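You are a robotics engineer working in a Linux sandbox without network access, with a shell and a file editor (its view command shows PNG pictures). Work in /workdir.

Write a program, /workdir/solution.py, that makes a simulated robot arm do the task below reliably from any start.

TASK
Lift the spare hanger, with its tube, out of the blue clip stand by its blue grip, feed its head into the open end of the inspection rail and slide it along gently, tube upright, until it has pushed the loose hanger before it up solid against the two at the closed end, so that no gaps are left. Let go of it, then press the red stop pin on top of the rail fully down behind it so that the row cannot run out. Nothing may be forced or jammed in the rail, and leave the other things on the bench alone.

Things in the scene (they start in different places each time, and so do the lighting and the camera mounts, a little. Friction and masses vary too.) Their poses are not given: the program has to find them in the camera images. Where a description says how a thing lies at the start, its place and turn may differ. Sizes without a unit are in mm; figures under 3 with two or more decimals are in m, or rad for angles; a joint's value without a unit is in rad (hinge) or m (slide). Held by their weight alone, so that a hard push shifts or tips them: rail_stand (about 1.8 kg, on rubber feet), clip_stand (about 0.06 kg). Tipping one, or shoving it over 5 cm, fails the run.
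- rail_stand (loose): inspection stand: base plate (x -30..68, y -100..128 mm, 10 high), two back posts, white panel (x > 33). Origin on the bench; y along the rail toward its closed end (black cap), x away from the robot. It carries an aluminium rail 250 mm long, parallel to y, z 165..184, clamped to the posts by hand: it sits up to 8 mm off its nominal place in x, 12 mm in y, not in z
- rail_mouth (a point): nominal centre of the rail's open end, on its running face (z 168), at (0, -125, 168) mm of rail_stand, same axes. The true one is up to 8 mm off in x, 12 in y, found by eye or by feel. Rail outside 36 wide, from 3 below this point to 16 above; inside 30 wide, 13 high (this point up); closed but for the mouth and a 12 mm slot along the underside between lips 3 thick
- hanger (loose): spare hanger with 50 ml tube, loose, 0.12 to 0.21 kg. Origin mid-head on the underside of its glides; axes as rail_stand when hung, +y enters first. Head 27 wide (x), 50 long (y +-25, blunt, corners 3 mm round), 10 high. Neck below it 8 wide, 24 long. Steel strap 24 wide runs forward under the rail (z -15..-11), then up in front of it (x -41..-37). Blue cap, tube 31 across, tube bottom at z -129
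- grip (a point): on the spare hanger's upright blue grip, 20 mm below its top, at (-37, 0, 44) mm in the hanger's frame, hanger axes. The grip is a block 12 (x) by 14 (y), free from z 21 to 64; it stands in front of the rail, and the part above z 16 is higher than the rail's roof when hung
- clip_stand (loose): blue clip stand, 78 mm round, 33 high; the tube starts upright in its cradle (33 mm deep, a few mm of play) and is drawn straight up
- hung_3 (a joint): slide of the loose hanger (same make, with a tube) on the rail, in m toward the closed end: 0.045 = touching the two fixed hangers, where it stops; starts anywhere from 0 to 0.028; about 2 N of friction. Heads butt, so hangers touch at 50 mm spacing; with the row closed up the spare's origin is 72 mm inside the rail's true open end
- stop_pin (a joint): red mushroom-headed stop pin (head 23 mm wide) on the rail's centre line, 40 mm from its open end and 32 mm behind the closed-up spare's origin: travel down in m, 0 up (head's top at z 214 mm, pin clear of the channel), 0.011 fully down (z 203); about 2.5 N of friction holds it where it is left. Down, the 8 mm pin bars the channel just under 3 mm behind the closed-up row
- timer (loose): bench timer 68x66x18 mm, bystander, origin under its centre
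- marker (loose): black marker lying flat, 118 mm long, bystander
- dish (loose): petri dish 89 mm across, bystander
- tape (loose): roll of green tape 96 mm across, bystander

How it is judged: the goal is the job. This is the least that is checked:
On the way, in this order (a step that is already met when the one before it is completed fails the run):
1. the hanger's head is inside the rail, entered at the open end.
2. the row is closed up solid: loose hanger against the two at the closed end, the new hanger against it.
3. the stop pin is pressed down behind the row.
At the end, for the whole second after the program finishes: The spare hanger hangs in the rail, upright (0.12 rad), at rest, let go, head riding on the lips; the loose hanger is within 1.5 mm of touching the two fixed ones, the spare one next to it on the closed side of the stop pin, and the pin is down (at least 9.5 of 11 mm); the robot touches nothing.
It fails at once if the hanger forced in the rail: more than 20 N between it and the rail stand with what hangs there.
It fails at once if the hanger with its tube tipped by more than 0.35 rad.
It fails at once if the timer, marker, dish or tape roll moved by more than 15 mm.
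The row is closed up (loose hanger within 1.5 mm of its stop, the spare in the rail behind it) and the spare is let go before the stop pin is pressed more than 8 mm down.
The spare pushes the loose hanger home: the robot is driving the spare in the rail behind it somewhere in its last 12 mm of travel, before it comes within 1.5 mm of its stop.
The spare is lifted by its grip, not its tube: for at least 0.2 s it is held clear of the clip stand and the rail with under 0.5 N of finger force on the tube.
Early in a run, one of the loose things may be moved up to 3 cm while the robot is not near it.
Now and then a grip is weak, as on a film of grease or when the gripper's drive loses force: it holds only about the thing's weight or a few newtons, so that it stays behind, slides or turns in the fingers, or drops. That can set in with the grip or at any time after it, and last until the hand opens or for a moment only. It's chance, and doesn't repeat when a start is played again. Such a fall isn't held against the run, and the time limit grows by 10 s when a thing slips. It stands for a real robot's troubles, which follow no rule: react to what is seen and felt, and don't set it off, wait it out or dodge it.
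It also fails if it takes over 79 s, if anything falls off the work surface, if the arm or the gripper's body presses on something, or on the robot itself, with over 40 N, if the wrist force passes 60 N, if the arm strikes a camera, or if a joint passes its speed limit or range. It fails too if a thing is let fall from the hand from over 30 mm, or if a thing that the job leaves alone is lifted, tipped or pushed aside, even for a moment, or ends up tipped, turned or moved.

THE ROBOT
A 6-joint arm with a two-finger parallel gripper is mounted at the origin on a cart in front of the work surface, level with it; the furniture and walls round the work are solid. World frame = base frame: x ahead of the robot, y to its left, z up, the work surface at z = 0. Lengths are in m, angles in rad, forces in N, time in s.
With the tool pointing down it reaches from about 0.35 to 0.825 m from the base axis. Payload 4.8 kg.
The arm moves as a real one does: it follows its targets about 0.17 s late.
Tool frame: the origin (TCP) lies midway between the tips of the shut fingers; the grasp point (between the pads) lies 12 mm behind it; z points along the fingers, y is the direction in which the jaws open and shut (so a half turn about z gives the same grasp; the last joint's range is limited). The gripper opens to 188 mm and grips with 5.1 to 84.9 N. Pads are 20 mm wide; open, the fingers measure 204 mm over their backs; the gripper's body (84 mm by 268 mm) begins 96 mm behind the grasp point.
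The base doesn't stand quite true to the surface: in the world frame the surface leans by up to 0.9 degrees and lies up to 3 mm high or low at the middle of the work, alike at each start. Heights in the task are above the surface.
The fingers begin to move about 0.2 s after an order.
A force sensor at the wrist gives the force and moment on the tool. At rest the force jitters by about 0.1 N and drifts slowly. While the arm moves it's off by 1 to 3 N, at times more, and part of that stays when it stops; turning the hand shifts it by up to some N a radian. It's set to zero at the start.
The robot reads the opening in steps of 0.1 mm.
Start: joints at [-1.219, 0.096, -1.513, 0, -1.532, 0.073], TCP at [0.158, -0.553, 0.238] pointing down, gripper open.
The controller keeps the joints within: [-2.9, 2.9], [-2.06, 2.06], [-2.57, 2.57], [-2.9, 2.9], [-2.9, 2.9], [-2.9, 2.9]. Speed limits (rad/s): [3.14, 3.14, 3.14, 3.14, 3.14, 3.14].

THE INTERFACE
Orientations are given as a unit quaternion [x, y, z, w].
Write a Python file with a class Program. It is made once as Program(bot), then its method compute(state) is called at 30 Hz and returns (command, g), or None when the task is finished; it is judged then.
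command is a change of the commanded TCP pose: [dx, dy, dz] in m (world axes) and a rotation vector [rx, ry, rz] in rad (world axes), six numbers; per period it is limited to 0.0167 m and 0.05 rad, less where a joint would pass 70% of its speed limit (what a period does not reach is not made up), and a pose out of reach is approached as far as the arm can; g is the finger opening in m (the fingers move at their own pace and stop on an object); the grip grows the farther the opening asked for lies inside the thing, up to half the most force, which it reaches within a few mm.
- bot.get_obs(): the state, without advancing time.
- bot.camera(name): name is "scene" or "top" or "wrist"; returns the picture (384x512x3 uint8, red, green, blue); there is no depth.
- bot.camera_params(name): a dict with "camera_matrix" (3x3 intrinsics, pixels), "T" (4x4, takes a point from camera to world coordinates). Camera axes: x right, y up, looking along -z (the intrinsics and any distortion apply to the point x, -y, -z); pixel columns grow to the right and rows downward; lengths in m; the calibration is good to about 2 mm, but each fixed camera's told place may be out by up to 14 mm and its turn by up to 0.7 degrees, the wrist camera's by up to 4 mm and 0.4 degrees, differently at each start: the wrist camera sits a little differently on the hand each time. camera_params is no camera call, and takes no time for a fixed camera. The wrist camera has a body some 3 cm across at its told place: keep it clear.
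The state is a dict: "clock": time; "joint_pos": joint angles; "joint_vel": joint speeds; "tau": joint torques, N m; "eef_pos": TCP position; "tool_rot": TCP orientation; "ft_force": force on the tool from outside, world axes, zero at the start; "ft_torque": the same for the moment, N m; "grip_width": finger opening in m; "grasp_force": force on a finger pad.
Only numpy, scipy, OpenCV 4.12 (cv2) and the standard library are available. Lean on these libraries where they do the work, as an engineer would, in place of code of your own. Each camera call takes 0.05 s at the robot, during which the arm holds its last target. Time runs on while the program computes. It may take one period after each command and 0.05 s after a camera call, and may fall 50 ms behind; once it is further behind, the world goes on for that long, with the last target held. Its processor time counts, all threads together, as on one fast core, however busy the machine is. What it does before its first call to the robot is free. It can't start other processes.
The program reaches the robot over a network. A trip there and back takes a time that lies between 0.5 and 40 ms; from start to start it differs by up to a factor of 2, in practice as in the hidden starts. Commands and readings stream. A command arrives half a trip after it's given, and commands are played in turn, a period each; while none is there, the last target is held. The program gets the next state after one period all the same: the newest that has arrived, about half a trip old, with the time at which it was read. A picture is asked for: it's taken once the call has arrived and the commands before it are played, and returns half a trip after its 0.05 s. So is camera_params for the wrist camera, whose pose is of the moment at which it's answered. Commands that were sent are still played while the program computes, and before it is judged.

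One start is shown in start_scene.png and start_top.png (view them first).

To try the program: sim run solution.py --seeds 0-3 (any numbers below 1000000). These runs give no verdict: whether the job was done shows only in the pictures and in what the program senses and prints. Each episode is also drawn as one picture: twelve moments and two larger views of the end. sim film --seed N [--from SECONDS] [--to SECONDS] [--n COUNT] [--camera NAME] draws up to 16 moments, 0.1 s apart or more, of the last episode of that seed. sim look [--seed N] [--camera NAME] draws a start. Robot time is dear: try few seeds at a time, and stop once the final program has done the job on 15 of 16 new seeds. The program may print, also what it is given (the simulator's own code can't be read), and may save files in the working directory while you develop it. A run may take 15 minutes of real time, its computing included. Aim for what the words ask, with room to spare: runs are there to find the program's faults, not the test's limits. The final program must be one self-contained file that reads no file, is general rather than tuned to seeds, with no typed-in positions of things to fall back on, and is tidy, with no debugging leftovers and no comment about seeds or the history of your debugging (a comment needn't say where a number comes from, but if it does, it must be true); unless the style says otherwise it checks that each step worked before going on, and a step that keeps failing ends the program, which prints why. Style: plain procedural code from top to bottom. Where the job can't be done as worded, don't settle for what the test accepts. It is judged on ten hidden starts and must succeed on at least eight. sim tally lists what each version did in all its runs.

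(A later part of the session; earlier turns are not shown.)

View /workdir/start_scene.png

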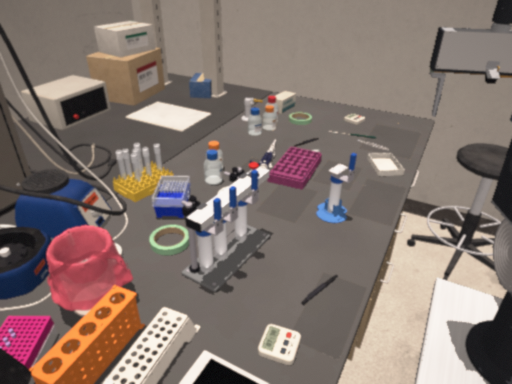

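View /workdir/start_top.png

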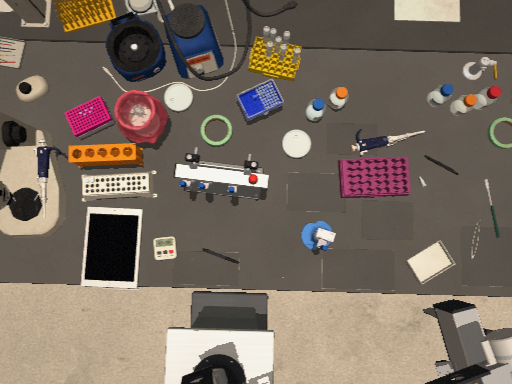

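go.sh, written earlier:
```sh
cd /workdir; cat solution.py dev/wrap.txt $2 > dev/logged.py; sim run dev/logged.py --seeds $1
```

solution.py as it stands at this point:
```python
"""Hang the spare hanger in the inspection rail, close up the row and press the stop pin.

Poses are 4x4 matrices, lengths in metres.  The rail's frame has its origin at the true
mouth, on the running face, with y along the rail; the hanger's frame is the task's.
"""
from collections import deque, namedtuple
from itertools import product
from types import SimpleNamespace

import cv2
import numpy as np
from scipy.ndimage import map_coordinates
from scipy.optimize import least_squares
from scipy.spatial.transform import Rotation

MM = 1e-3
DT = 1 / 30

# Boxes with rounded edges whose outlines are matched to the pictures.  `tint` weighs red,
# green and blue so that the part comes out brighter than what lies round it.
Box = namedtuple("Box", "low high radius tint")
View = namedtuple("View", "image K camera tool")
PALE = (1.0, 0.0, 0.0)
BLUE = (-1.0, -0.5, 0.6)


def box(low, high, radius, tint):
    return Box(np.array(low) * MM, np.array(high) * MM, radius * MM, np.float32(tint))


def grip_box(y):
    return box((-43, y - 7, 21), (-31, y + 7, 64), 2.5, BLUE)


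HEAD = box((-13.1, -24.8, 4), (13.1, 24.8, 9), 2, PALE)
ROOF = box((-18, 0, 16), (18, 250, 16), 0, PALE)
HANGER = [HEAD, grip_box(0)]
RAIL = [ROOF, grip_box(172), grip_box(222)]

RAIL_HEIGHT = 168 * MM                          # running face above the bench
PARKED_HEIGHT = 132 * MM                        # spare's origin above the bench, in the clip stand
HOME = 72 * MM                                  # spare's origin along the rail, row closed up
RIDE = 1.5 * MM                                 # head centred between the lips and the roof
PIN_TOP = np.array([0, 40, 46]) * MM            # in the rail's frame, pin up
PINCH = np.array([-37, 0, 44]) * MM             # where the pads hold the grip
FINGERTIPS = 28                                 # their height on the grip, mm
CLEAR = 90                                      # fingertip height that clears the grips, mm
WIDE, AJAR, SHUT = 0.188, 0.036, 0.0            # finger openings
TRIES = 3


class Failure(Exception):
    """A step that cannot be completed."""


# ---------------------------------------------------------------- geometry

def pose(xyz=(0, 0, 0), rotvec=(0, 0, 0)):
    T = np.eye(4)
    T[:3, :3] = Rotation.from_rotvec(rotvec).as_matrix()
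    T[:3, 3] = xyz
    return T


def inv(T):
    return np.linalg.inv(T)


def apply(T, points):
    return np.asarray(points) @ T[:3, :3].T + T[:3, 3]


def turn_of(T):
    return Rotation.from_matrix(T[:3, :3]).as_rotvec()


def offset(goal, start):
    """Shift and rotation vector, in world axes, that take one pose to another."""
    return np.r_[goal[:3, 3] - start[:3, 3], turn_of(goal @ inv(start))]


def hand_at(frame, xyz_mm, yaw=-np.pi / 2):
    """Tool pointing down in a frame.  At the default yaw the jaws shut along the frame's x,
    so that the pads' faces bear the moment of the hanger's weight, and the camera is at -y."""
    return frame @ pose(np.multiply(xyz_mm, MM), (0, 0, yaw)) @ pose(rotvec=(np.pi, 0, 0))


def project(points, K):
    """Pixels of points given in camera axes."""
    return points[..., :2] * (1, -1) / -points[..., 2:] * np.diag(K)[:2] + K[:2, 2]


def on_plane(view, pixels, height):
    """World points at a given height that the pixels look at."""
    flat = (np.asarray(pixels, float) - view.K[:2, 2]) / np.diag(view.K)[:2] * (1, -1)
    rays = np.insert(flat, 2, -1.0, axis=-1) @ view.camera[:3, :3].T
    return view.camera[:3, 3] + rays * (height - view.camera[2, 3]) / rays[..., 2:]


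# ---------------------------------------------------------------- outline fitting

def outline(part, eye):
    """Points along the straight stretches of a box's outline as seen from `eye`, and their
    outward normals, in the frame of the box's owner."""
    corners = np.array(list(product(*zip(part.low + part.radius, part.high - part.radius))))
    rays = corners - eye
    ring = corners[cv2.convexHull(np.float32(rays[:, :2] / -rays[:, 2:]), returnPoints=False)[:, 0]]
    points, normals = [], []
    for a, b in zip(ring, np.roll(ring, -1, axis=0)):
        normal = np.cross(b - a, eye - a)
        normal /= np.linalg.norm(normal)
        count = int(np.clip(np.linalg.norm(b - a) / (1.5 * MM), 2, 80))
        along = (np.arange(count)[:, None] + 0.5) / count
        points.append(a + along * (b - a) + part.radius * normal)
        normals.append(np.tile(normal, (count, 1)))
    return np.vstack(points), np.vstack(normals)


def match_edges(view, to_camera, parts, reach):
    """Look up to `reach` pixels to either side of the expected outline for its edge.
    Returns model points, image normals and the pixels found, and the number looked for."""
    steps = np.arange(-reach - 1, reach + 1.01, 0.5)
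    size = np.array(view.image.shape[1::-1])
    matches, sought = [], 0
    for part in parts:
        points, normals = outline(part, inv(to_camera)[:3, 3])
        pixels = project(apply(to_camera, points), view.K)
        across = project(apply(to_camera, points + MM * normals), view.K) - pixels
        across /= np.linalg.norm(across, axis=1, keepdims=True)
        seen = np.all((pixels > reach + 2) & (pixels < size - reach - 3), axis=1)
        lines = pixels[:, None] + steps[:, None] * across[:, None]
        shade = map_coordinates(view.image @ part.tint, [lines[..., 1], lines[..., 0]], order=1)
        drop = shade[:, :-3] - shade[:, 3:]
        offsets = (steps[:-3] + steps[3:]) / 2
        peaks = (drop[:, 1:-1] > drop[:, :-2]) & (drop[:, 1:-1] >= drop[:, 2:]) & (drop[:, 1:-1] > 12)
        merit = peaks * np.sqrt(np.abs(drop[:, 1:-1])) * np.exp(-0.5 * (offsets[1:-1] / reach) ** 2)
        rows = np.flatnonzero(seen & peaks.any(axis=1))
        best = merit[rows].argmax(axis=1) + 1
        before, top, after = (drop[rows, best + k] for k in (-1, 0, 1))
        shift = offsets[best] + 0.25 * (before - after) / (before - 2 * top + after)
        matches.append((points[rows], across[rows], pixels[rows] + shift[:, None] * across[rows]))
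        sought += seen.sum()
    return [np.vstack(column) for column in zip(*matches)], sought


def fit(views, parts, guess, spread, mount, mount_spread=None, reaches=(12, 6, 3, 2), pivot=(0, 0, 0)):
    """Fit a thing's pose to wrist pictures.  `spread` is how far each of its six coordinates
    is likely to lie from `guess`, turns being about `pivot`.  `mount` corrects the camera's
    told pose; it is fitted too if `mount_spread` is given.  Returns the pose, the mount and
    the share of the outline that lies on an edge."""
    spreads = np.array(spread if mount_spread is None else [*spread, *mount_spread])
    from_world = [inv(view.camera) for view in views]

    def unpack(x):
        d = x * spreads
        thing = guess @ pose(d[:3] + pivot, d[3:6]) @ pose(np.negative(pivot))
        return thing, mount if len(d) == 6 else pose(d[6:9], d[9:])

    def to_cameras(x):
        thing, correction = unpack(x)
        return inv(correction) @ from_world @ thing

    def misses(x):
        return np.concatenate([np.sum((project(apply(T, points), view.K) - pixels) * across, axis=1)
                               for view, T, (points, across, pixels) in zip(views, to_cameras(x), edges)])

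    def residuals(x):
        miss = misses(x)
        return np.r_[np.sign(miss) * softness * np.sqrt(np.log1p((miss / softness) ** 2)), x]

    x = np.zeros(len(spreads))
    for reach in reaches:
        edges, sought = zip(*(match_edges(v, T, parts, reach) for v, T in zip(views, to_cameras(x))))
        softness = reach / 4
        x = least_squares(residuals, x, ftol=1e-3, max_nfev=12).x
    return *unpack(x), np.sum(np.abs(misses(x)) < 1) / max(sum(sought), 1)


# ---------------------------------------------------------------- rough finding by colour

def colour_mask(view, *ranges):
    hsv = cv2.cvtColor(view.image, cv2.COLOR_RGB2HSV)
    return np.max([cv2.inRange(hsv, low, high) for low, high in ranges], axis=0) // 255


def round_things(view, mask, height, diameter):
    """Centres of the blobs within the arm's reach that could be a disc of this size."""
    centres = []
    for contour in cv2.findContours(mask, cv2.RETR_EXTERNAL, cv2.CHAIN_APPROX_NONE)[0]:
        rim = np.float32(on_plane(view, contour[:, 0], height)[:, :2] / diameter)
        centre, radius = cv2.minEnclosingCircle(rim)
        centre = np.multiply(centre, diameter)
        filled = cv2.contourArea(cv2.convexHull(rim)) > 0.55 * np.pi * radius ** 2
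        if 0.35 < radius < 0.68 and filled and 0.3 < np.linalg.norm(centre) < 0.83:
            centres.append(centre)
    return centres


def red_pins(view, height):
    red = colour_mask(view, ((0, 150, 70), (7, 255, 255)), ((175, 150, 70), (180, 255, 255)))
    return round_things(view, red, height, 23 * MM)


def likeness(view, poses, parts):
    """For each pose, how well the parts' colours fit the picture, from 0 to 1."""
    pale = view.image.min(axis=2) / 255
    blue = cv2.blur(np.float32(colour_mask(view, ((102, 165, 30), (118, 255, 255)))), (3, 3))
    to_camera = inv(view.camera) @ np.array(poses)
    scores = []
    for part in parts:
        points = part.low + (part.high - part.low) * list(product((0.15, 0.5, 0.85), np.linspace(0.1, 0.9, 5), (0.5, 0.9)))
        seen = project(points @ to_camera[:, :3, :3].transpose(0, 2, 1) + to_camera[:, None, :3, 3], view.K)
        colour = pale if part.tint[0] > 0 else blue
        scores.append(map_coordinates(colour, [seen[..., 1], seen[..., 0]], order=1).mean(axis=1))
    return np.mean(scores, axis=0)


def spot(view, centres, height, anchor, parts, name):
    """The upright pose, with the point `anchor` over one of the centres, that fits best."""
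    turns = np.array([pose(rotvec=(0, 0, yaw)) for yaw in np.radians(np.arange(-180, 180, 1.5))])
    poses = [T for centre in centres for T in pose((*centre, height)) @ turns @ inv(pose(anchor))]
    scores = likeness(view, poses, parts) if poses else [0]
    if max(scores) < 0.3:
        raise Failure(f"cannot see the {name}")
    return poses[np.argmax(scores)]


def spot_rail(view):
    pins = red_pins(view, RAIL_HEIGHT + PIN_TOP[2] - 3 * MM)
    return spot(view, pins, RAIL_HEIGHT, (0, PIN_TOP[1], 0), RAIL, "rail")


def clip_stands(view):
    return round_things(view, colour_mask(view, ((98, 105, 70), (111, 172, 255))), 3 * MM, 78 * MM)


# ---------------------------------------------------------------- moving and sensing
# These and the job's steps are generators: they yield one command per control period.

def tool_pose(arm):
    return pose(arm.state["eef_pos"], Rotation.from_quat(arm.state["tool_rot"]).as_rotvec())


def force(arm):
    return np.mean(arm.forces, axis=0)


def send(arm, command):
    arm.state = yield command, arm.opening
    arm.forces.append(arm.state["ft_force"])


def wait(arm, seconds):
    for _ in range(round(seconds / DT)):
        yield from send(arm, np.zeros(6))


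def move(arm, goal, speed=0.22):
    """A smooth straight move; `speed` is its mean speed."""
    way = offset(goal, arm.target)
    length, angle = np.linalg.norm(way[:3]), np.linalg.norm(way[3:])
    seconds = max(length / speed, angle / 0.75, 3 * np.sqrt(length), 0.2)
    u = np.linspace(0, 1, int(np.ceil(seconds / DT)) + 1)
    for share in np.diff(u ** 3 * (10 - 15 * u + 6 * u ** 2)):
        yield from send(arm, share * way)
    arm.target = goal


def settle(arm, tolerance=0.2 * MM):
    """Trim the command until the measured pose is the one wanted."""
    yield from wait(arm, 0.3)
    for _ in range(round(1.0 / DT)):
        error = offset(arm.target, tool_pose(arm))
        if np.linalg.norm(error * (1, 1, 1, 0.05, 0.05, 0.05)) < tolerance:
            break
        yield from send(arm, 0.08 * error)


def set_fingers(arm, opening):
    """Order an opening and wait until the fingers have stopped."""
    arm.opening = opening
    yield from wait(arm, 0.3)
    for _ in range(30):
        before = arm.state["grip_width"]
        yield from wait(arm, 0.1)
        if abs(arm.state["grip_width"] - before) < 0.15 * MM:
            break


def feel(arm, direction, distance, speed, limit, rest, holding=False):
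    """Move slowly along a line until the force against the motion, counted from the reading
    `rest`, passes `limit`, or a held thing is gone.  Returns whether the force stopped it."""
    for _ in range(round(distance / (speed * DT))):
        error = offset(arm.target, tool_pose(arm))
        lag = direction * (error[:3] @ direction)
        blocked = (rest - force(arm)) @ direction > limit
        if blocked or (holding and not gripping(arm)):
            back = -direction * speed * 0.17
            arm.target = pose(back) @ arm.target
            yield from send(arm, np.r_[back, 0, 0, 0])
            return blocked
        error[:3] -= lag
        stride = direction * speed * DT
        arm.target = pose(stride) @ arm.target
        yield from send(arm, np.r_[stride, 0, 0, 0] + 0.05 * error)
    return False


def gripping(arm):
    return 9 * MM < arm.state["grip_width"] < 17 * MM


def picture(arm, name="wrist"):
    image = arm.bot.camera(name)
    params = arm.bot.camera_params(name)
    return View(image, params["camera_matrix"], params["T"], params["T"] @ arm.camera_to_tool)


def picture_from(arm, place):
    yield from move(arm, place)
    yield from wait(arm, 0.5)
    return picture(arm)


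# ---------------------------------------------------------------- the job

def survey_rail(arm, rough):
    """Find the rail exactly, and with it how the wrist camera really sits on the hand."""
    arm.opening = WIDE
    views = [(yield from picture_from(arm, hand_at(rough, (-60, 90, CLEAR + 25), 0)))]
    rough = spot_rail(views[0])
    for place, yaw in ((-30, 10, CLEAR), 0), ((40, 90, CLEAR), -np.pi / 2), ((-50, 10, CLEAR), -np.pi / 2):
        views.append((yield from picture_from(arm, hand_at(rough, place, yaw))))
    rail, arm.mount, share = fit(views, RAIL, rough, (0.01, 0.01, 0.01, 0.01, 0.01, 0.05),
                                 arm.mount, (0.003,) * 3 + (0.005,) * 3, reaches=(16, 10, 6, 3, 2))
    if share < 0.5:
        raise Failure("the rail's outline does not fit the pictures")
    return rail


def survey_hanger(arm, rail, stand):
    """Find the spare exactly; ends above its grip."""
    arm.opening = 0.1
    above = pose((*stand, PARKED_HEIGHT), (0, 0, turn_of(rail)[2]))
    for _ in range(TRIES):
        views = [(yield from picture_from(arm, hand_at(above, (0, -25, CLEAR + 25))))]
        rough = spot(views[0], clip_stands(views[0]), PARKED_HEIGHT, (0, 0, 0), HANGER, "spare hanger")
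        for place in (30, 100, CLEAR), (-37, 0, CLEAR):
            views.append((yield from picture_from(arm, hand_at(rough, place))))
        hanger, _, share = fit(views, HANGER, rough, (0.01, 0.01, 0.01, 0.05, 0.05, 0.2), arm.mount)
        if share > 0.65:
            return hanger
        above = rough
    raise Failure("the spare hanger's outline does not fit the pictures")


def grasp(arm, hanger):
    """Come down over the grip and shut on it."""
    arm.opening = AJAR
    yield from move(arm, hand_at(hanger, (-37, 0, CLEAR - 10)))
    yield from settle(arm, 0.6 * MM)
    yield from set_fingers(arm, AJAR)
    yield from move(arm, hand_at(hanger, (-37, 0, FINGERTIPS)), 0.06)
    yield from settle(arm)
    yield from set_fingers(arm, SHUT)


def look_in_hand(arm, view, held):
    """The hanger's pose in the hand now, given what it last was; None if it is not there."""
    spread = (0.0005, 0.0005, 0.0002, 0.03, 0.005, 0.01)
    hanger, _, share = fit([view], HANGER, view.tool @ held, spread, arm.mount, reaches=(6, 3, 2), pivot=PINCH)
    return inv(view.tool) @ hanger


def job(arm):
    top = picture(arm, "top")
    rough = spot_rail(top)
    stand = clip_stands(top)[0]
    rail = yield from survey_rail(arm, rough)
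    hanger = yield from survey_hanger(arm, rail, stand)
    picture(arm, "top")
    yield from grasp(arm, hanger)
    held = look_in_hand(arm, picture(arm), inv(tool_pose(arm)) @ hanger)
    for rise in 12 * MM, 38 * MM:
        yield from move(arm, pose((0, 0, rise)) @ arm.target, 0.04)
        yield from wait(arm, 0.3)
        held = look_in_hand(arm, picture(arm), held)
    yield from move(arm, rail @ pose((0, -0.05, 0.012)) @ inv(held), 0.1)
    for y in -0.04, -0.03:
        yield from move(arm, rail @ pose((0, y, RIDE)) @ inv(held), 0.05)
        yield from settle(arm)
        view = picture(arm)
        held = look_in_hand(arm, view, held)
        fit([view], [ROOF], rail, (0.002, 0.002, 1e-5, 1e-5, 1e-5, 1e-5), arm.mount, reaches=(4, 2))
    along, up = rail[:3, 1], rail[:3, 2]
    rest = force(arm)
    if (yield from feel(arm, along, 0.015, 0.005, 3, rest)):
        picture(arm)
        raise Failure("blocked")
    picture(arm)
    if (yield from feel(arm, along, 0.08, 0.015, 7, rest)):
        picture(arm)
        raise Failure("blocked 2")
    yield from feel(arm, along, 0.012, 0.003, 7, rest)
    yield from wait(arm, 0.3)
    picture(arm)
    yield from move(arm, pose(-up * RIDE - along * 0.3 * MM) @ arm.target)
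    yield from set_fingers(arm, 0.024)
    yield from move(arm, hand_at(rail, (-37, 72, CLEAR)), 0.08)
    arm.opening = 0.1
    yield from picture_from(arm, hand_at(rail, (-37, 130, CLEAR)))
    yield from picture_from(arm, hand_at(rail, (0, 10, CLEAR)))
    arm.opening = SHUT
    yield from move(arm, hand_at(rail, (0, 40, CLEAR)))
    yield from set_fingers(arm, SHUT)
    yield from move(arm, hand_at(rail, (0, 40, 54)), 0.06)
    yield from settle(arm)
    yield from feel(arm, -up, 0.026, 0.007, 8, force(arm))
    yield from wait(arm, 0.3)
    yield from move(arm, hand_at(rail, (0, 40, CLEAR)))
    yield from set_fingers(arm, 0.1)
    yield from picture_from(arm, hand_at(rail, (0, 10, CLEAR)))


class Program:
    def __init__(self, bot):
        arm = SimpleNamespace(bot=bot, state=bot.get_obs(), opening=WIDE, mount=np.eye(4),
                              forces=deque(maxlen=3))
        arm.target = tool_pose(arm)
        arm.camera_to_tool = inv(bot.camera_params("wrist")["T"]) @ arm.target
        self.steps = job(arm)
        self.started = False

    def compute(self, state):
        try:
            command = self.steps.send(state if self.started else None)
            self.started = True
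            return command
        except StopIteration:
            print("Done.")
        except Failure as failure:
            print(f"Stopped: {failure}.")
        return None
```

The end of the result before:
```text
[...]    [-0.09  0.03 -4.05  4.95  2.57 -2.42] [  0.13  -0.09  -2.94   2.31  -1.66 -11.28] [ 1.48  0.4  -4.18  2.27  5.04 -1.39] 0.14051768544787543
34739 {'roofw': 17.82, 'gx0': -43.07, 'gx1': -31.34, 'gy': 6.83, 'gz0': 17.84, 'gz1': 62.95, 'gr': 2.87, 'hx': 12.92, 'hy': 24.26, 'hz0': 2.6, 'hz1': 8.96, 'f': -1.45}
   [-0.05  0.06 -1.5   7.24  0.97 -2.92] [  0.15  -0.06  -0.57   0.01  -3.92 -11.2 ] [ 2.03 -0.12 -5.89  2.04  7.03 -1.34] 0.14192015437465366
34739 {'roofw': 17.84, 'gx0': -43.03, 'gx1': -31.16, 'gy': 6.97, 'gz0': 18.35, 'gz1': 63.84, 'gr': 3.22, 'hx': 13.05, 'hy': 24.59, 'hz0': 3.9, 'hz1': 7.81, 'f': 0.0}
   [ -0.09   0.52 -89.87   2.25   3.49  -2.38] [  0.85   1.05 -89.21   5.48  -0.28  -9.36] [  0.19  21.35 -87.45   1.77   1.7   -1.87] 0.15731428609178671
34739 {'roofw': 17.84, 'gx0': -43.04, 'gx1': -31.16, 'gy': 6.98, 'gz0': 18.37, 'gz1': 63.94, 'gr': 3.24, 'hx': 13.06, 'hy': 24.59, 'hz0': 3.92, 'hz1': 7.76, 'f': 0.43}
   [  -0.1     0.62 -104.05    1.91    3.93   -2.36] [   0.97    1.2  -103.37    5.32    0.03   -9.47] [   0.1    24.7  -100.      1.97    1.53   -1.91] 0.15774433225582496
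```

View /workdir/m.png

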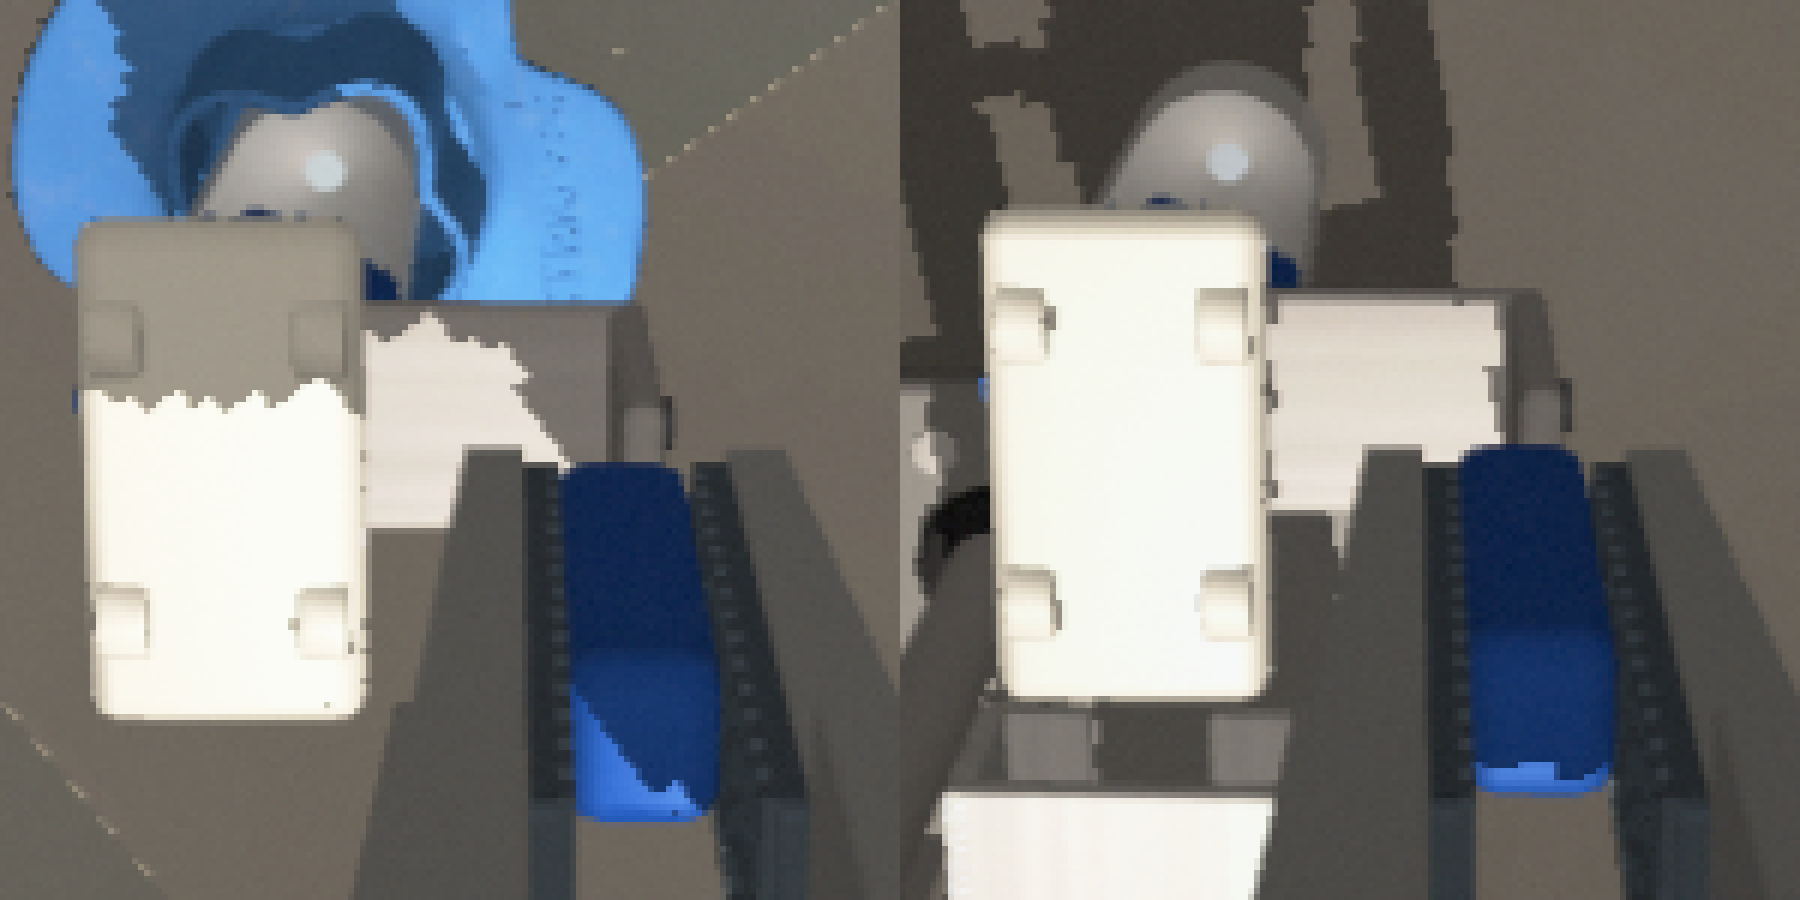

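```bash
cd /workdir; python3 - <<'E'
s=open('solution.py').read()
a=s.index('# Boxes with rounded'); b=s.index('class Failure')
s=s[:a]+'''RAIL_HEIGHT = 168 * MM                          # running face above the bench
PARKED_HEIGHT = 132 * MM                        # spare's origin above the bench, in the clip stand
STANDOFF = -38 * MM                             # spare's origin along the rail: before the mouth,
INSIDE = 20 * MM                                # with all its glides in,
HOME = 72 * MM                                  # and with the row closed up
PITCH = 50 * MM                                 # spacing of hangers that touch
RIDE = 1.5 * MM                                 # head centred between the lips and the roof
PIN_TOP = np.array([0, 40, 46]) * MM            # in the rail's frame, pin up
PINCH = np.array([-37, 0, 44]) * MM             # where the pads hold the grip
FINGERTIPS = 28                                 # their height on the grip, mm
CLEAR = 90                                      # fingertip height that clears the grips, mm
WIDE, OPEN, AJAR, SHUT = 0.188, 0.1, 0.023, 0   # finger openings
ENTRY_FORCE, ROW_FORCE, PIN_FORCE, SIDE_FORCE = 3.5, 5.5, 7.0, 8.0   # where pushing stops, N
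TRIES = 3

View = namedtuple("View", "image K camera tool")

# Boxes with rounded edges whose outlines are matched to the pictures.  `tint` weighs red,
# green and blue so that the part comes out brighter than what lies round it; `shown` picks,
# from outline points and their normals, those that the fingers do not hide.
Box = namedtuple("Box", "low high radius tint shown")
PALE = (1.0, 0.0, 0.0)
BLUE = (-1.0, -0.5, 0.6)


def box(low, high, radius, tint):
    return Box(np.array(low) * MM, np.array(high) * MM, radius * MM, np.float32(tint), lambda p, n: True)


def grip_box(y):
    return box((-43, y - 7, 18), (-31.1, y + 7, 64), 3, BLUE)


HEAD = box((-13.05, -24.6, 3.5), (13.05, 24.6, 8), 1.5, PALE)
GRIP = grip_box(0)
GRIP_ENDS = GRIP._replace(shown=lambda p, n: np.abs(n[:, 1]) > 0.8)
ROOF = box((-17.85, 0, 16), (17.85, 250, 16), 0, PALE)
MOUTH = ROOF._replace(shown=lambda p, n: (p[:, 0] > -8 * MM) & (p[:, 1] < 15 * MM))
HANGER = [HEAD, GRIP]
RAIL = [ROOF, grip_box(172), grip_box(222)]


'''+s[b:]
s=s.replace("seen = np.all((pixels > reach + 2) & (pixels < size - reach - 3), axis=1)","seen = np.all((pixels > reach + 2) & (pixels < size - reach - 3), axis=1) & part.shown(points, normals)")
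a=s.index('def fit('); b=s.index('    def misses')
s=s[:a]+'''def fit(views, parts, guess, spread, mount, mount_spread=None, reaches=(12, 6, 3, 2), pivot=(0, 0, 0)):
    """Fit a thing's pose to wrist pictures.  `spread` is how far, in mm and mrad, each of its
    six coordinates is likely to lie from `guess`, turns being about `pivot`.  `mount` corrects
    the camera's told pose on the tool; it is fitted too if `mount_spread` is given.
    Returns the pose, the mount and the share of the outline that lies on an edge."""
    spreads = np.array([*spread, *(mount_spread or ())]) / 1000
    tool_to_camera = np.array([inv(view.camera) @ view.tool for view in views])
    world_to_tool = np.array([inv(view.tool) for view in views])

    def unpack(x):
        d = x * spreads
        thing = guess @ pose(d[:3] + pivot, d[3:6]) @ pose(np.negative(pivot))
        return thing, pose(d[6:9], d[9:]) if mount_spread else mount

    def to_cameras(x):
        thing, correction = unpack(x)
        return tool_to_camera @ inv(correction) @ world_to_tool @ thing

'''+s[b:]
s=s.replace('''    for part in parts:
        points = part.low + (part.high - part.low) * list(product((0.15, 0.5, 0.85), np.linspace(0.1, 0.9, 5), (0.5, 0.9)))
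''','''    grid = np.array(list(product((0.15, 0.5, 0.85), np.linspace(0.1, 0.9, 5), (0.5, 0.9))))
    for part in parts:
        points = part.low + (part.high - part.low) * grid
''')
a=s.index('def settle('); b=s.index('def set_fingers'); s=s[:a]+s[b:]
a=s.index('def feel(')
s=s[:a]+'''def feel(arm, direction, distance, speed, limit, rest):
    """Go slowly along a line, giving way to side forces, for a distance or until the force
    against the motion passes `limit`.  Forces count from the reading `rest`.
    Returns whether something stopped the hand."""
    start = arm.state["eef_pos"]
    for _ in range(round((distance / speed + 4) / DT)):
        if (arm.state["eef_pos"] - start) @ direction >= distance:
            return False
        load = force(arm) - rest
        side = load - direction * (load @ direction)
        if -load @ direction > limit or np.linalg.norm(side) > SIDE_FORCE:
            break
        excess = side - np.clip(side, -1, 1)
        pace = np.clip(1.25 - np.linalg.norm(excess) / 2.5, 0, 1)
        yield from shift(arm, (pace * speed * direction + MM * excess) * DT)
    yield from shift(arm, -direction * speed * LAG)
    return True


def gripping(arm):
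    return 9 * MM < arm.state["grip_width"] < 17 * MM


def picture(arm, name="wrist"):
    image = arm.bot.camera(name)
    params = arm.bot.camera_params(name)
    tool = params["T"] @ arm.tool_to_camera if name == "wrist" else None
    return View(image, params["camera_matrix"], params["T"], tool)


def picture_from(arm, place):
    """Go to a place and look.  The controller's target is not told, so each such rest also
    refines a running mean of how far it lies from the one that is reckoned here."""
    yield from move(arm, place)
    yield from wait(arm, 0.5)
    arm.rests += 1
    error = offset(tool_pose(arm), arm.target) / arm.rests
    arm.target = pose(arm.target[:3, 3] + error[:3], error[3:]) @ pose(rotvec=turn_of(arm.target))
    return picture(arm)


# ---------------------------------------------------------------- finding the rail and the spare

def survey_rail(arm, rough):
    """Find the rail exactly, and with it how the wrist camera really sits on the hand."""
    arm.opening = WIDE
    views = [(yield from picture_from(arm, hand_at(rough, (-60, 90, CLEAR + 25), 0)))]
    for _ in range(TRIES):
        rough = spot_rail(views[0])
        for place, yaw in ((-30, 10, CLEAR), 0), ((40, 90, CLEAR), -np.pi / 2), ((-50, 10, CLEAR), -np.pi / 2):
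            views.append((yield from picture_from(arm, hand_at(rough, place, yaw))))
        rail, arm.mount, _ = fit(views, RAIL, rough, (10, 10, 10, 10, 10, 50), np.eye(4),
                                 (3, 3, 0, 5, 5, 5), reaches=(16, 10, 6, 3, 2))
        if all(fit([view], RAIL, rail, (0,) * 6, arm.mount, reaches=(2,))[2] > 0.45 for view in views):
            return rail
        views = [(yield from picture_from(arm, hand_at(rough, (-60, 90, CLEAR + 25), 0)))]
    raise Failure("the rail's outline does not fit the pictures")


def survey_hanger(arm, rail, stand):
    """Find the spare exactly; ends above its grip."""
    arm.opening = OPEN
    rough = pose((*stand, PARKED_HEIGHT), (0, 0, turn_of(rail)[2]))
    for _ in range(TRIES):
        views = [(yield from picture_from(arm, hand_at(rough, (0, -35, CLEAR + 35))))]
        rough = spot(views[0], clip_stands(views[0]), PARKED_HEIGHT, (0, 0, 0), HANGER, "spare hanger")
        for place in (30, 90, CLEAR), (-37, 0, CLEAR):
            views.append((yield from picture_from(arm, hand_at(rough, place))))
        hanger, _, share = fit(views, HANGER, rough, (10, 10, 10, 50, 50, 200), arm.mount)
        if share > 0.7:
            return hanger
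    raise Failure("the spare hanger's outline does not fit the pictures")


def rail_moved(before, after):
    """Whether two pictures from above show the stop pin in different places."""
    old, new = red_pins(before), red_pins(after)
    return bool(new) and min(np.linalg.norm(a - b) for a in old for b in new) > 3 * MM


# ---------------------------------------------------------------- picking the spare up

def grasp(arm, hanger):
    """Come down over the grip and shut on it.  Returns the hanger's pose in the hand and
    the force reading of the empty hand."""
    arm.opening = AJAR
    yield from move(arm, hand_at(hanger, (-37, 0, CLEAR - 12)))
    yield from set_fingers(arm, AJAR)
    yield from move(arm, hand_at(hanger, (-37, 0, FINGERTIPS)), 0.05)
    yield from wait(arm, 0.3)
    empty = force(arm)
    yield from set_fingers(arm, SHUT)
    return inv(tool_pose(arm)) @ hanger, empty


def let_go(arm):
    yield from set_fingers(arm, AJAR)
    yield from move(arm, arm.target @ pose((0, 0, (FINGERTIPS - CLEAR) * MM)), 0.07)


def look_in_hand(arm, view, held):
    """The hanger's pose in the hand, given what it last was: between the pads it can have
    slid down and swung.  None if it is not there."""
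    if not gripping(arm):
        return None
    fits = [fit([view], [HEAD, GRIP_ENDS], view.tool @ held @ pose((0, 0, -slide * MM)),
                (0.5, 0.1, 10, 50, 2, 10), arm.mount, reaches=(8, 4, 2), pivot=PINCH)
            for slide in (0, 8, 16, 24)]
    hanger, _, share = max(fits, key=lambda found: found[2])
    return inv(view.tool) @ hanger if share > 0.5 else None


def lift(arm, held):
    """Draw the tube out of the cradle, looking on the way whether it comes along.
    Returns the hanger's pose in the hand, or None if the grip does not hold."""
    view = picture(arm)
    hanger, _, share = fit([view], [HEAD, GRIP_ENDS], view.tool @ held, (1, 1, 0, 20, 2, 20),
                           arm.mount, reaches=(6, 3, 2), pivot=PINCH)
    if share < 0.5 or not gripping(arm):
        return None
    held = inv(view.tool) @ hanger
    for rise in 14 * MM, 32 * MM:
        yield from move(arm, pose((0, 0, rise)) @ arm.target, 0.035)
        yield from wait(arm, 0.2)
        now = look_in_hand(arm, picture(arm), held)
        if now is None or np.linalg.norm(offset(now, held)[:3]) > 2 * MM or arm.state["grasp_force"] < 25:
            return None
    return held


def pick_up(arm):
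    """Returns the rail's pose and the pose of the lifted spare in the hand."""
    top = picture(arm, "top")
    stands = clip_stands(top)
    if not stands:
        raise Failure("cannot see the clip stand")
    stand, rail = stands[0], None
    for _ in range(TRIES + 1):
        if rail is None:
            rail = yield from survey_rail(arm, spot_rail(top))
        hanger = yield from survey_hanger(arm, rail, stand)
        stand = hanger[:2, 3]
        latest = picture(arm, "top")
        if rail_moved(top, latest):
            print("The rail stand has been moved; finding it again.")
            top, rail = latest, None
            yield from move(arm, pose((0, 0, 0.05)) @ arm.target)
            continue
        held, empty = yield from grasp(arm, hanger)
        seated = arm.state["eef_pos"][2]
        held = yield from lift(arm, held)
        if held is not None and not rail_moved(top, picture(arm, "top")):
            return rail, held
        print("The grip slipped or the rail stand moved; putting the spare back.")
        yield from feel(arm, np.array([0, 0, -1.0]), arm.state["eef_pos"][2] - seated - 3 * MM, 0.015, 1.0, empty)
        yield from let_go(arm)
    raise Failure("cannot lift the spare out of the clip stand")


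# ---------------------------------------------------------------- hanging it in the rail

def in_rail(arm, rail, held):
    """The held hanger's origin in the rail's frame."""
    return (inv(rail) @ tool_pose(arm) @ held)[:3, 3]


def line_up(arm, rail, held, height):
    """Hold the head before the mouth and correct both from a picture that shows them together."""
    for _ in range(TRIES):
        place = rail @ pose((0, STANDOFF, height)) @ inv(held)
        yield from move(arm, place, 0.03)
        yield from wait(arm, 0.4)
        view = picture(arm)
        now = look_in_hand(arm, view, held)
        if now is None:
            raise Failure("the spare has dropped out of the hand")
        if np.linalg.norm(offset(now, held)[:3]) > 0.8 * MM:
            print("The spare has shifted in the hand; allowing for it.")
            held = now
        seen, _, share = fit([view], [MOUTH], rail, (1, 1, 0, 0, 0, 0), arm.mount, reaches=(6, 3, 2))
        if share > 0.8:
            rail = seen
        better = rail @ pose((0, STANDOFF, height)) @ inv(held)
        if np.linalg.norm(offset(better, place)[:3]) < 3 * MM:
            yield from move(arm, better)
            return rail, held
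    raise Failure("the spare keeps sliding in the hand")


def feed_in(arm, rail, held):
    """Carry the spare round to the mouth and feed its head in; if it catches, back out and
    try a little higher or lower."""
    x, y, z = in_rail(arm, rail, held)
    behind = STANDOFF - 12 * MM
    if y > behind:
        yield from move(arm, rail @ pose((x, behind, z)) @ inv(held), 0.1)
    yield from move(arm, rail @ pose((0, behind, RIDE + 5 * MM)) @ inv(held), 0.11)
    for height in RIDE, 2 * RIDE, 0:
        rail, held = yield from line_up(arm, rail, held, height)
        along, rest = rail[:3, 1], force(arm)
        if not (yield from feel(arm, along, INSIDE - in_rail(arm, rail, held)[1], 0.012, ENTRY_FORCE, rest)):
            return rail, held, rest
        print("The head caught at the mouth; backing out.")
        if (yield from feel(arm, -along, in_rail(arm, rail, held)[1] - STANDOFF, 0.02, ROW_FORCE, rest)):
            break
    raise Failure("the head does not go into the rail")


def grip_in_place(arm, held):
    view = picture(arm)
    hanger, _, share = fit([view], [GRIP_ENDS], view.tool @ held, (0, 5, 0, 50, 0, 0), arm.mount, pivot=PINCH)
    slip = np.linalg.norm(apply(hanger, PINCH) - apply(view.tool @ held, PINCH))
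    return gripping(arm) and share > 0.4 and slip < 3 * MM


def push_home(arm, rail, held, rest):
    """Slide the spare along until the row is solid, or until it lags behind in the fingers."""
    along, near = rail[:3, 1], HOME - 8 * MM
    while (left := near - in_rail(arm, rail, held)[1]) > MM:
        stopped = yield from feel(arm, along, min(left, 7 * MM), 0.016, ROW_FORCE, rest)
        if stopped or not grip_in_place(arm, held):
            return
    _, depth, height = in_rail(arm, rail, held)
    yield from shift(arm, -rail[:3, 2] * np.clip(height, 0, RIDE) / 2)
    yield from feel(arm, along, HOME + 3 * MM - depth, 0.006, ROW_FORCE, rest)


def inspect_row(arm, rail):
    """Look down on the grips.  Returns the spare's pose and the gaps before the spare and
    before the loose hanger."""
    arm.opening = OPEN
    view = yield from picture_from(arm, hand_at(rail, (-37, 130, CLEAR)))
    places = np.array([rail @ pose((0, y, 0)) for y in np.arange(0, HOME + 2.3 * PITCH, MM)])
    scores = uniform_filter1d(likeness(view, places, [GRIP]), 9)
    peaks = find_peaks(scores, height=0.5, distance=40)[0]
    if len(peaks) != 3:
        raise Failure("the spare is not to be seen in the rail")
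    hangers = [fit([view], [GRIP], place, (2, 5, 0, 0, 0, 0), arm.mount)[0] for place in places[peaks]]
    return hangers[0], np.diff([(inv(rail) @ hanger)[1, 3] for hanger in hangers]) - PITCH


def close_row(arm, rail, held, rest):
    for attempt in range(TRIES):
        yield from push_home(arm, rail, held, rest)
        yield from let_go(arm)
        spare, gaps = yield from inspect_row(arm, rail)
        print(f"Gaps in the row: {gaps[0] / MM:.1f} and {gaps[1] / MM:.1f} mm.")
        if gaps.max() < MM:
            return
        if attempt < TRIES - 1:
            held, rest = yield from grasp(arm, spare)
    raise Failure("the row does not close up")


# ---------------------------------------------------------------- the stop pin

def pin_height(arm, rail):
    """The height in the rail's frame at which a slanting view shows the pin's head."""
    arm.opening = OPEN
    view = yield from picture_from(arm, hand_at(rail, (0, 20, CLEAR)))
    view = view._replace(camera=view.tool @ arm.mount @ inv(arm.tool_to_camera))
    pins = [apply(inv(rail), (*pin, PIN_HEAD_HEIGHT)) for pin in red_pins(view)]
    if not pins:
        raise Failure("cannot see the stop pin")
    pin = min(pins, key=lambda point: np.linalg.norm(point - PIN_TOP))
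    ray = pin - apply(inv(rail), view.camera[:3, 3])
    return pin[2] + ray[2] * (PIN_TOP[1] - pin[1]) / ray[1]


def press_pin(arm, rail):
    pin = rail @ pose(PIN_TOP)
    raised = yield from pin_height(arm, rail)
    for attempt in range(TRIES):
        arm.opening = SHUT
        yield from move(arm, hand_at(pin, (0, 0, 32)))
        yield from set_fingers(arm, SHUT)
        yield from move(arm, hand_at(pin, (0, 0, 8)), 0.04)
        yield from wait(arm, 0.3)
        yield from feel(arm, -rail[:3, 2], 26 * MM, 0.009, PIN_FORCE + 2 * attempt, force(arm))
        yield from wait(arm, 0.2)
        yield from move(arm, hand_at(pin, (0, 0, 35)))
        travel = raised - (yield from pin_height(arm, rail))
        print(f"The pin has gone down {travel / MM:.1f} mm.")
        if travel > 9.8 * MM:
            return
    raise Failure("the stop pin does not go fully down")


# ---------------------------------------------------------------- the job

def job(arm):
    try:
        rail, held = yield from pick_up(arm)
        rail, held, rest = yield from feed_in(arm, rail, held)
        yield from close_row(arm, rail, held, rest)
        yield from press_pin(arm, rail)
        print("Done.")
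    except Failure as failure:
        print(f"Stopped: {failure}.")


class Program:
    def __init__(self, bot):
        self.arm = arm = SimpleNamespace(bot=bot, state=bot.get_obs(), forces=deque(maxlen=4),
                                         opening=WIDE, mount=np.eye(4), rests=0)
        arm.target = tool_pose(arm)
        arm.tool_to_camera = inv(bot.camera_params("wrist")["T"]) @ arm.target
        self.steps = job(arm)

    def compute(self, state):
        self.arm.state = state
        self.arm.forces.append(state["ft_force"])
        return next(self.steps, None)
'''
a=s.index('def send('); b=s.index('def move(')
s=s[:a]+'''def wait(arm, seconds):
    for _ in range(round(seconds / DT)):
        yield np.zeros(6), arm.opening


def shift(arm, step):
    arm.target = pose(step) @ arm.target
    yield np.r_[step, 0, 0, 0], arm.opening


'''+s[b:]
s=s.replace("yield from send(arm, share * way)","yield share * way, arm.opening")
s=s.replace("DT = 1 / 30\n","DT = 1 / 30\nLAG = 0.17                                      # how late the arm follows its target, s\n")
s=s.replace("PINCH = np","PIN_HEAD_HEIGHT = 211 * MM                      # its head's rim above the bench\nPINCH = np")
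s=s.replace("def red_pins(view, height):","def red_pins(view):").replace("round_things(view, red, height,","round_things(view, red, PIN_HEAD_HEIGHT,")
s=s.replace("    pins = red_pins(view, RAIL_HEIGHT + PIN_TOP[2] - 3 * MM)\n    return spot(view, pins,","    return spot(view, red_pins(view),")
s=s.replace("import map_coordinates","import map_coordinates, uniform_filter1d").replace("from scipy.spatial","from scipy.signal import find_peaks\nfrom scipy.spatial")
s=s.replace("shift = offsets[best]","found = offsets[best]").replace("shift[:, None] * across","found[:, None] * across")
open('solution.py','w').write(s)
w=open('dev/wrap.txt').read()
w=w.replace("names[1:-1]","names[1:]").replace('''    print(f"{_A''','''    if who=='look_in_hand' and r[2]<0.5: return r
    if not any(spread): print(f"q {r[2]:.2f}",end=' '); _D['fits'].pop(); return r
    if _VERB or len(views)>1: print(f"{_A''').replace("_A = []","_A = []; _VERB = 0")
open('dev/wrap.txt','w').write(w)
E
echo "_VERB=1" > dev/verb.txt; bash dev/go.sh 2 dev/verb.txt
```

```text
seed 2: ran (62.27 s, 0.55 s of it while the program computed)
  peaks (forces smoothed over 0.04 s; joint_speed as a share of its limit): {'wrist_N': 12.06, 'joint_speed': 0.47}
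  printed:
    9.6 survey_rail [1, 2, 3, 4] d [ 1.76  0.39 -2.2 ] [ -2.82   2.79 -19.31] q 0.91 [ 625.24 -119.23  165.8 ] [  -2.24    3.28 -202.57] [ 3.2  -1.17  0.  ] [2.71 0.02 5.96]
    q 0.95 q 0.91 q 0.85 q 0.85 15.3 survey_hanger [5, 6, 7] d [ 4.29 -3.93 -0.33] [ -7.19  11.46 -36.13] q 0.93 [ 418.1  -329.74  131.67] [   0.81   13.5  -638.28]
    The rail stand has been moved; finding it again.
    25.3 survey_rail [9, 10, 11, 12] d [ 1.69  0.34 -2.15] [ -3.24   3.77 -19.12] q 0.91 [ 625.29 -119.29  165.85] [  -2.45    4.32 -202.37] [ 3.32 -1.26 -0.  ] [ 2.17 -1.11  5.92]
    q 0.94 q 0.93 q 0.87 q 0.85 31.1 survey_hanger [13, 14, 15] d [ 4.69 -3.58 -0.24] [-7.61 10.99 -9.42] q 0.93 [ 418.11 -329.83  131.76] [   0.37   13.36 -637.74]
    33.9 lift [17] d [ 0.2  -0.33 -0.  ] [ 1.79  0.01 -1.67] q 0.94
    34.7 look_in_hand [18] d [-0.04  0.03 -0.1 ] [ 1.22  0.08 -0.74] q 0.91
    34.7 look_in_hand [18] d [-0.04  0.04  7.88] [ 1.23  0.08 -0.68] q 0.91
    34.7 look_in_hand [18] d [-0.04  0.04 15.87] [ 1.27  0.07 -0.58] q 0.91
    34.7 look_in_hand [18] d [ 0.1  -1.79 22.7 ] [-38.72  -0.06  -2.48] q 0.52
    36.0 look_in_hand [19] d [-0.05 -0.01 -0.09] [ 1.14  0.09 -1.7 ] q 0.91
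    36.0 look_in_hand [19] d [-0.05 -0.    7.9 ] [ 1.23  0.09 -1.68] q 0.91
    36.0 look_in_hand [19] d [-0.04  0.   15.89] [ 1.27  0.08 -1.67] q 0.91
    39.3 look_in_hand [21] d [ 0.1   0.02 -0.17] [ 1.66 -0.01 -1.55] q 0.96
    39.3 look_in_hand [21] d [0.1  0.03 7.81] [ 1.71 -0.01 -1.5 ] q 0.96
    39.3 look_in_hand [21] d [ 0.1   0.04 15.8 ] [ 1.75 -0.01 -1.44] q 0.97
    39.3 look_in_hand [21] d [ 0.18 -1.14 23.03] [-24.32  -0.13  -1.9 ] q 0.62
    39.3 line_up [21] d [-0.13  0.04  0.  ] [-0. -0.  0.] q 1.00
    45.2 grip_in_place [22] d [0.   0.78 0.  ] [14.9 -0.   0. ] q 1.00
    45.8 grip_in_place [23] d [0.   0.75 0.  ] [14.39  0.   -0.  ] q 1.00
    46.5 grip_in_place [24] d [0.   0.45 0.  ] [ 9.29 -0.   -0.  ] q 1.00
    46.9 grip_in_place [25] d [0.   0.64 0.  ] [12.62  0.    0.  ] q 1.00
    47.5 grip_in_place [26] d [0.   0.68 0.  ] [13.15 -0.   -0.  ] q 1.00
    48.0 grip_in_place [27] d [0.   0.65 0.  ] [12.76 -0.    0.  ] q 1.00
    52.7 inspect_row [28] d [ 0.11 -2.87  0.  ] [-0. -0.  0.] q 1.00
    52.7 inspect_row [28] d [ 0.36 -0.34  0.  ] [-0. -0.  0.] q 1.00
    52.7 inspect_row [28] d [0.4  0.93 0.  ] [-0. -0.  0.] q 1.00
    Gaps in the row: -0.5 and 0.3 mm.
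    The pin has gone down 10.9 mm.
    Done.
    saved 34739 60.75
seed 2 drawn, picture: /workdir/pics/film_4_2.png
1 run
```

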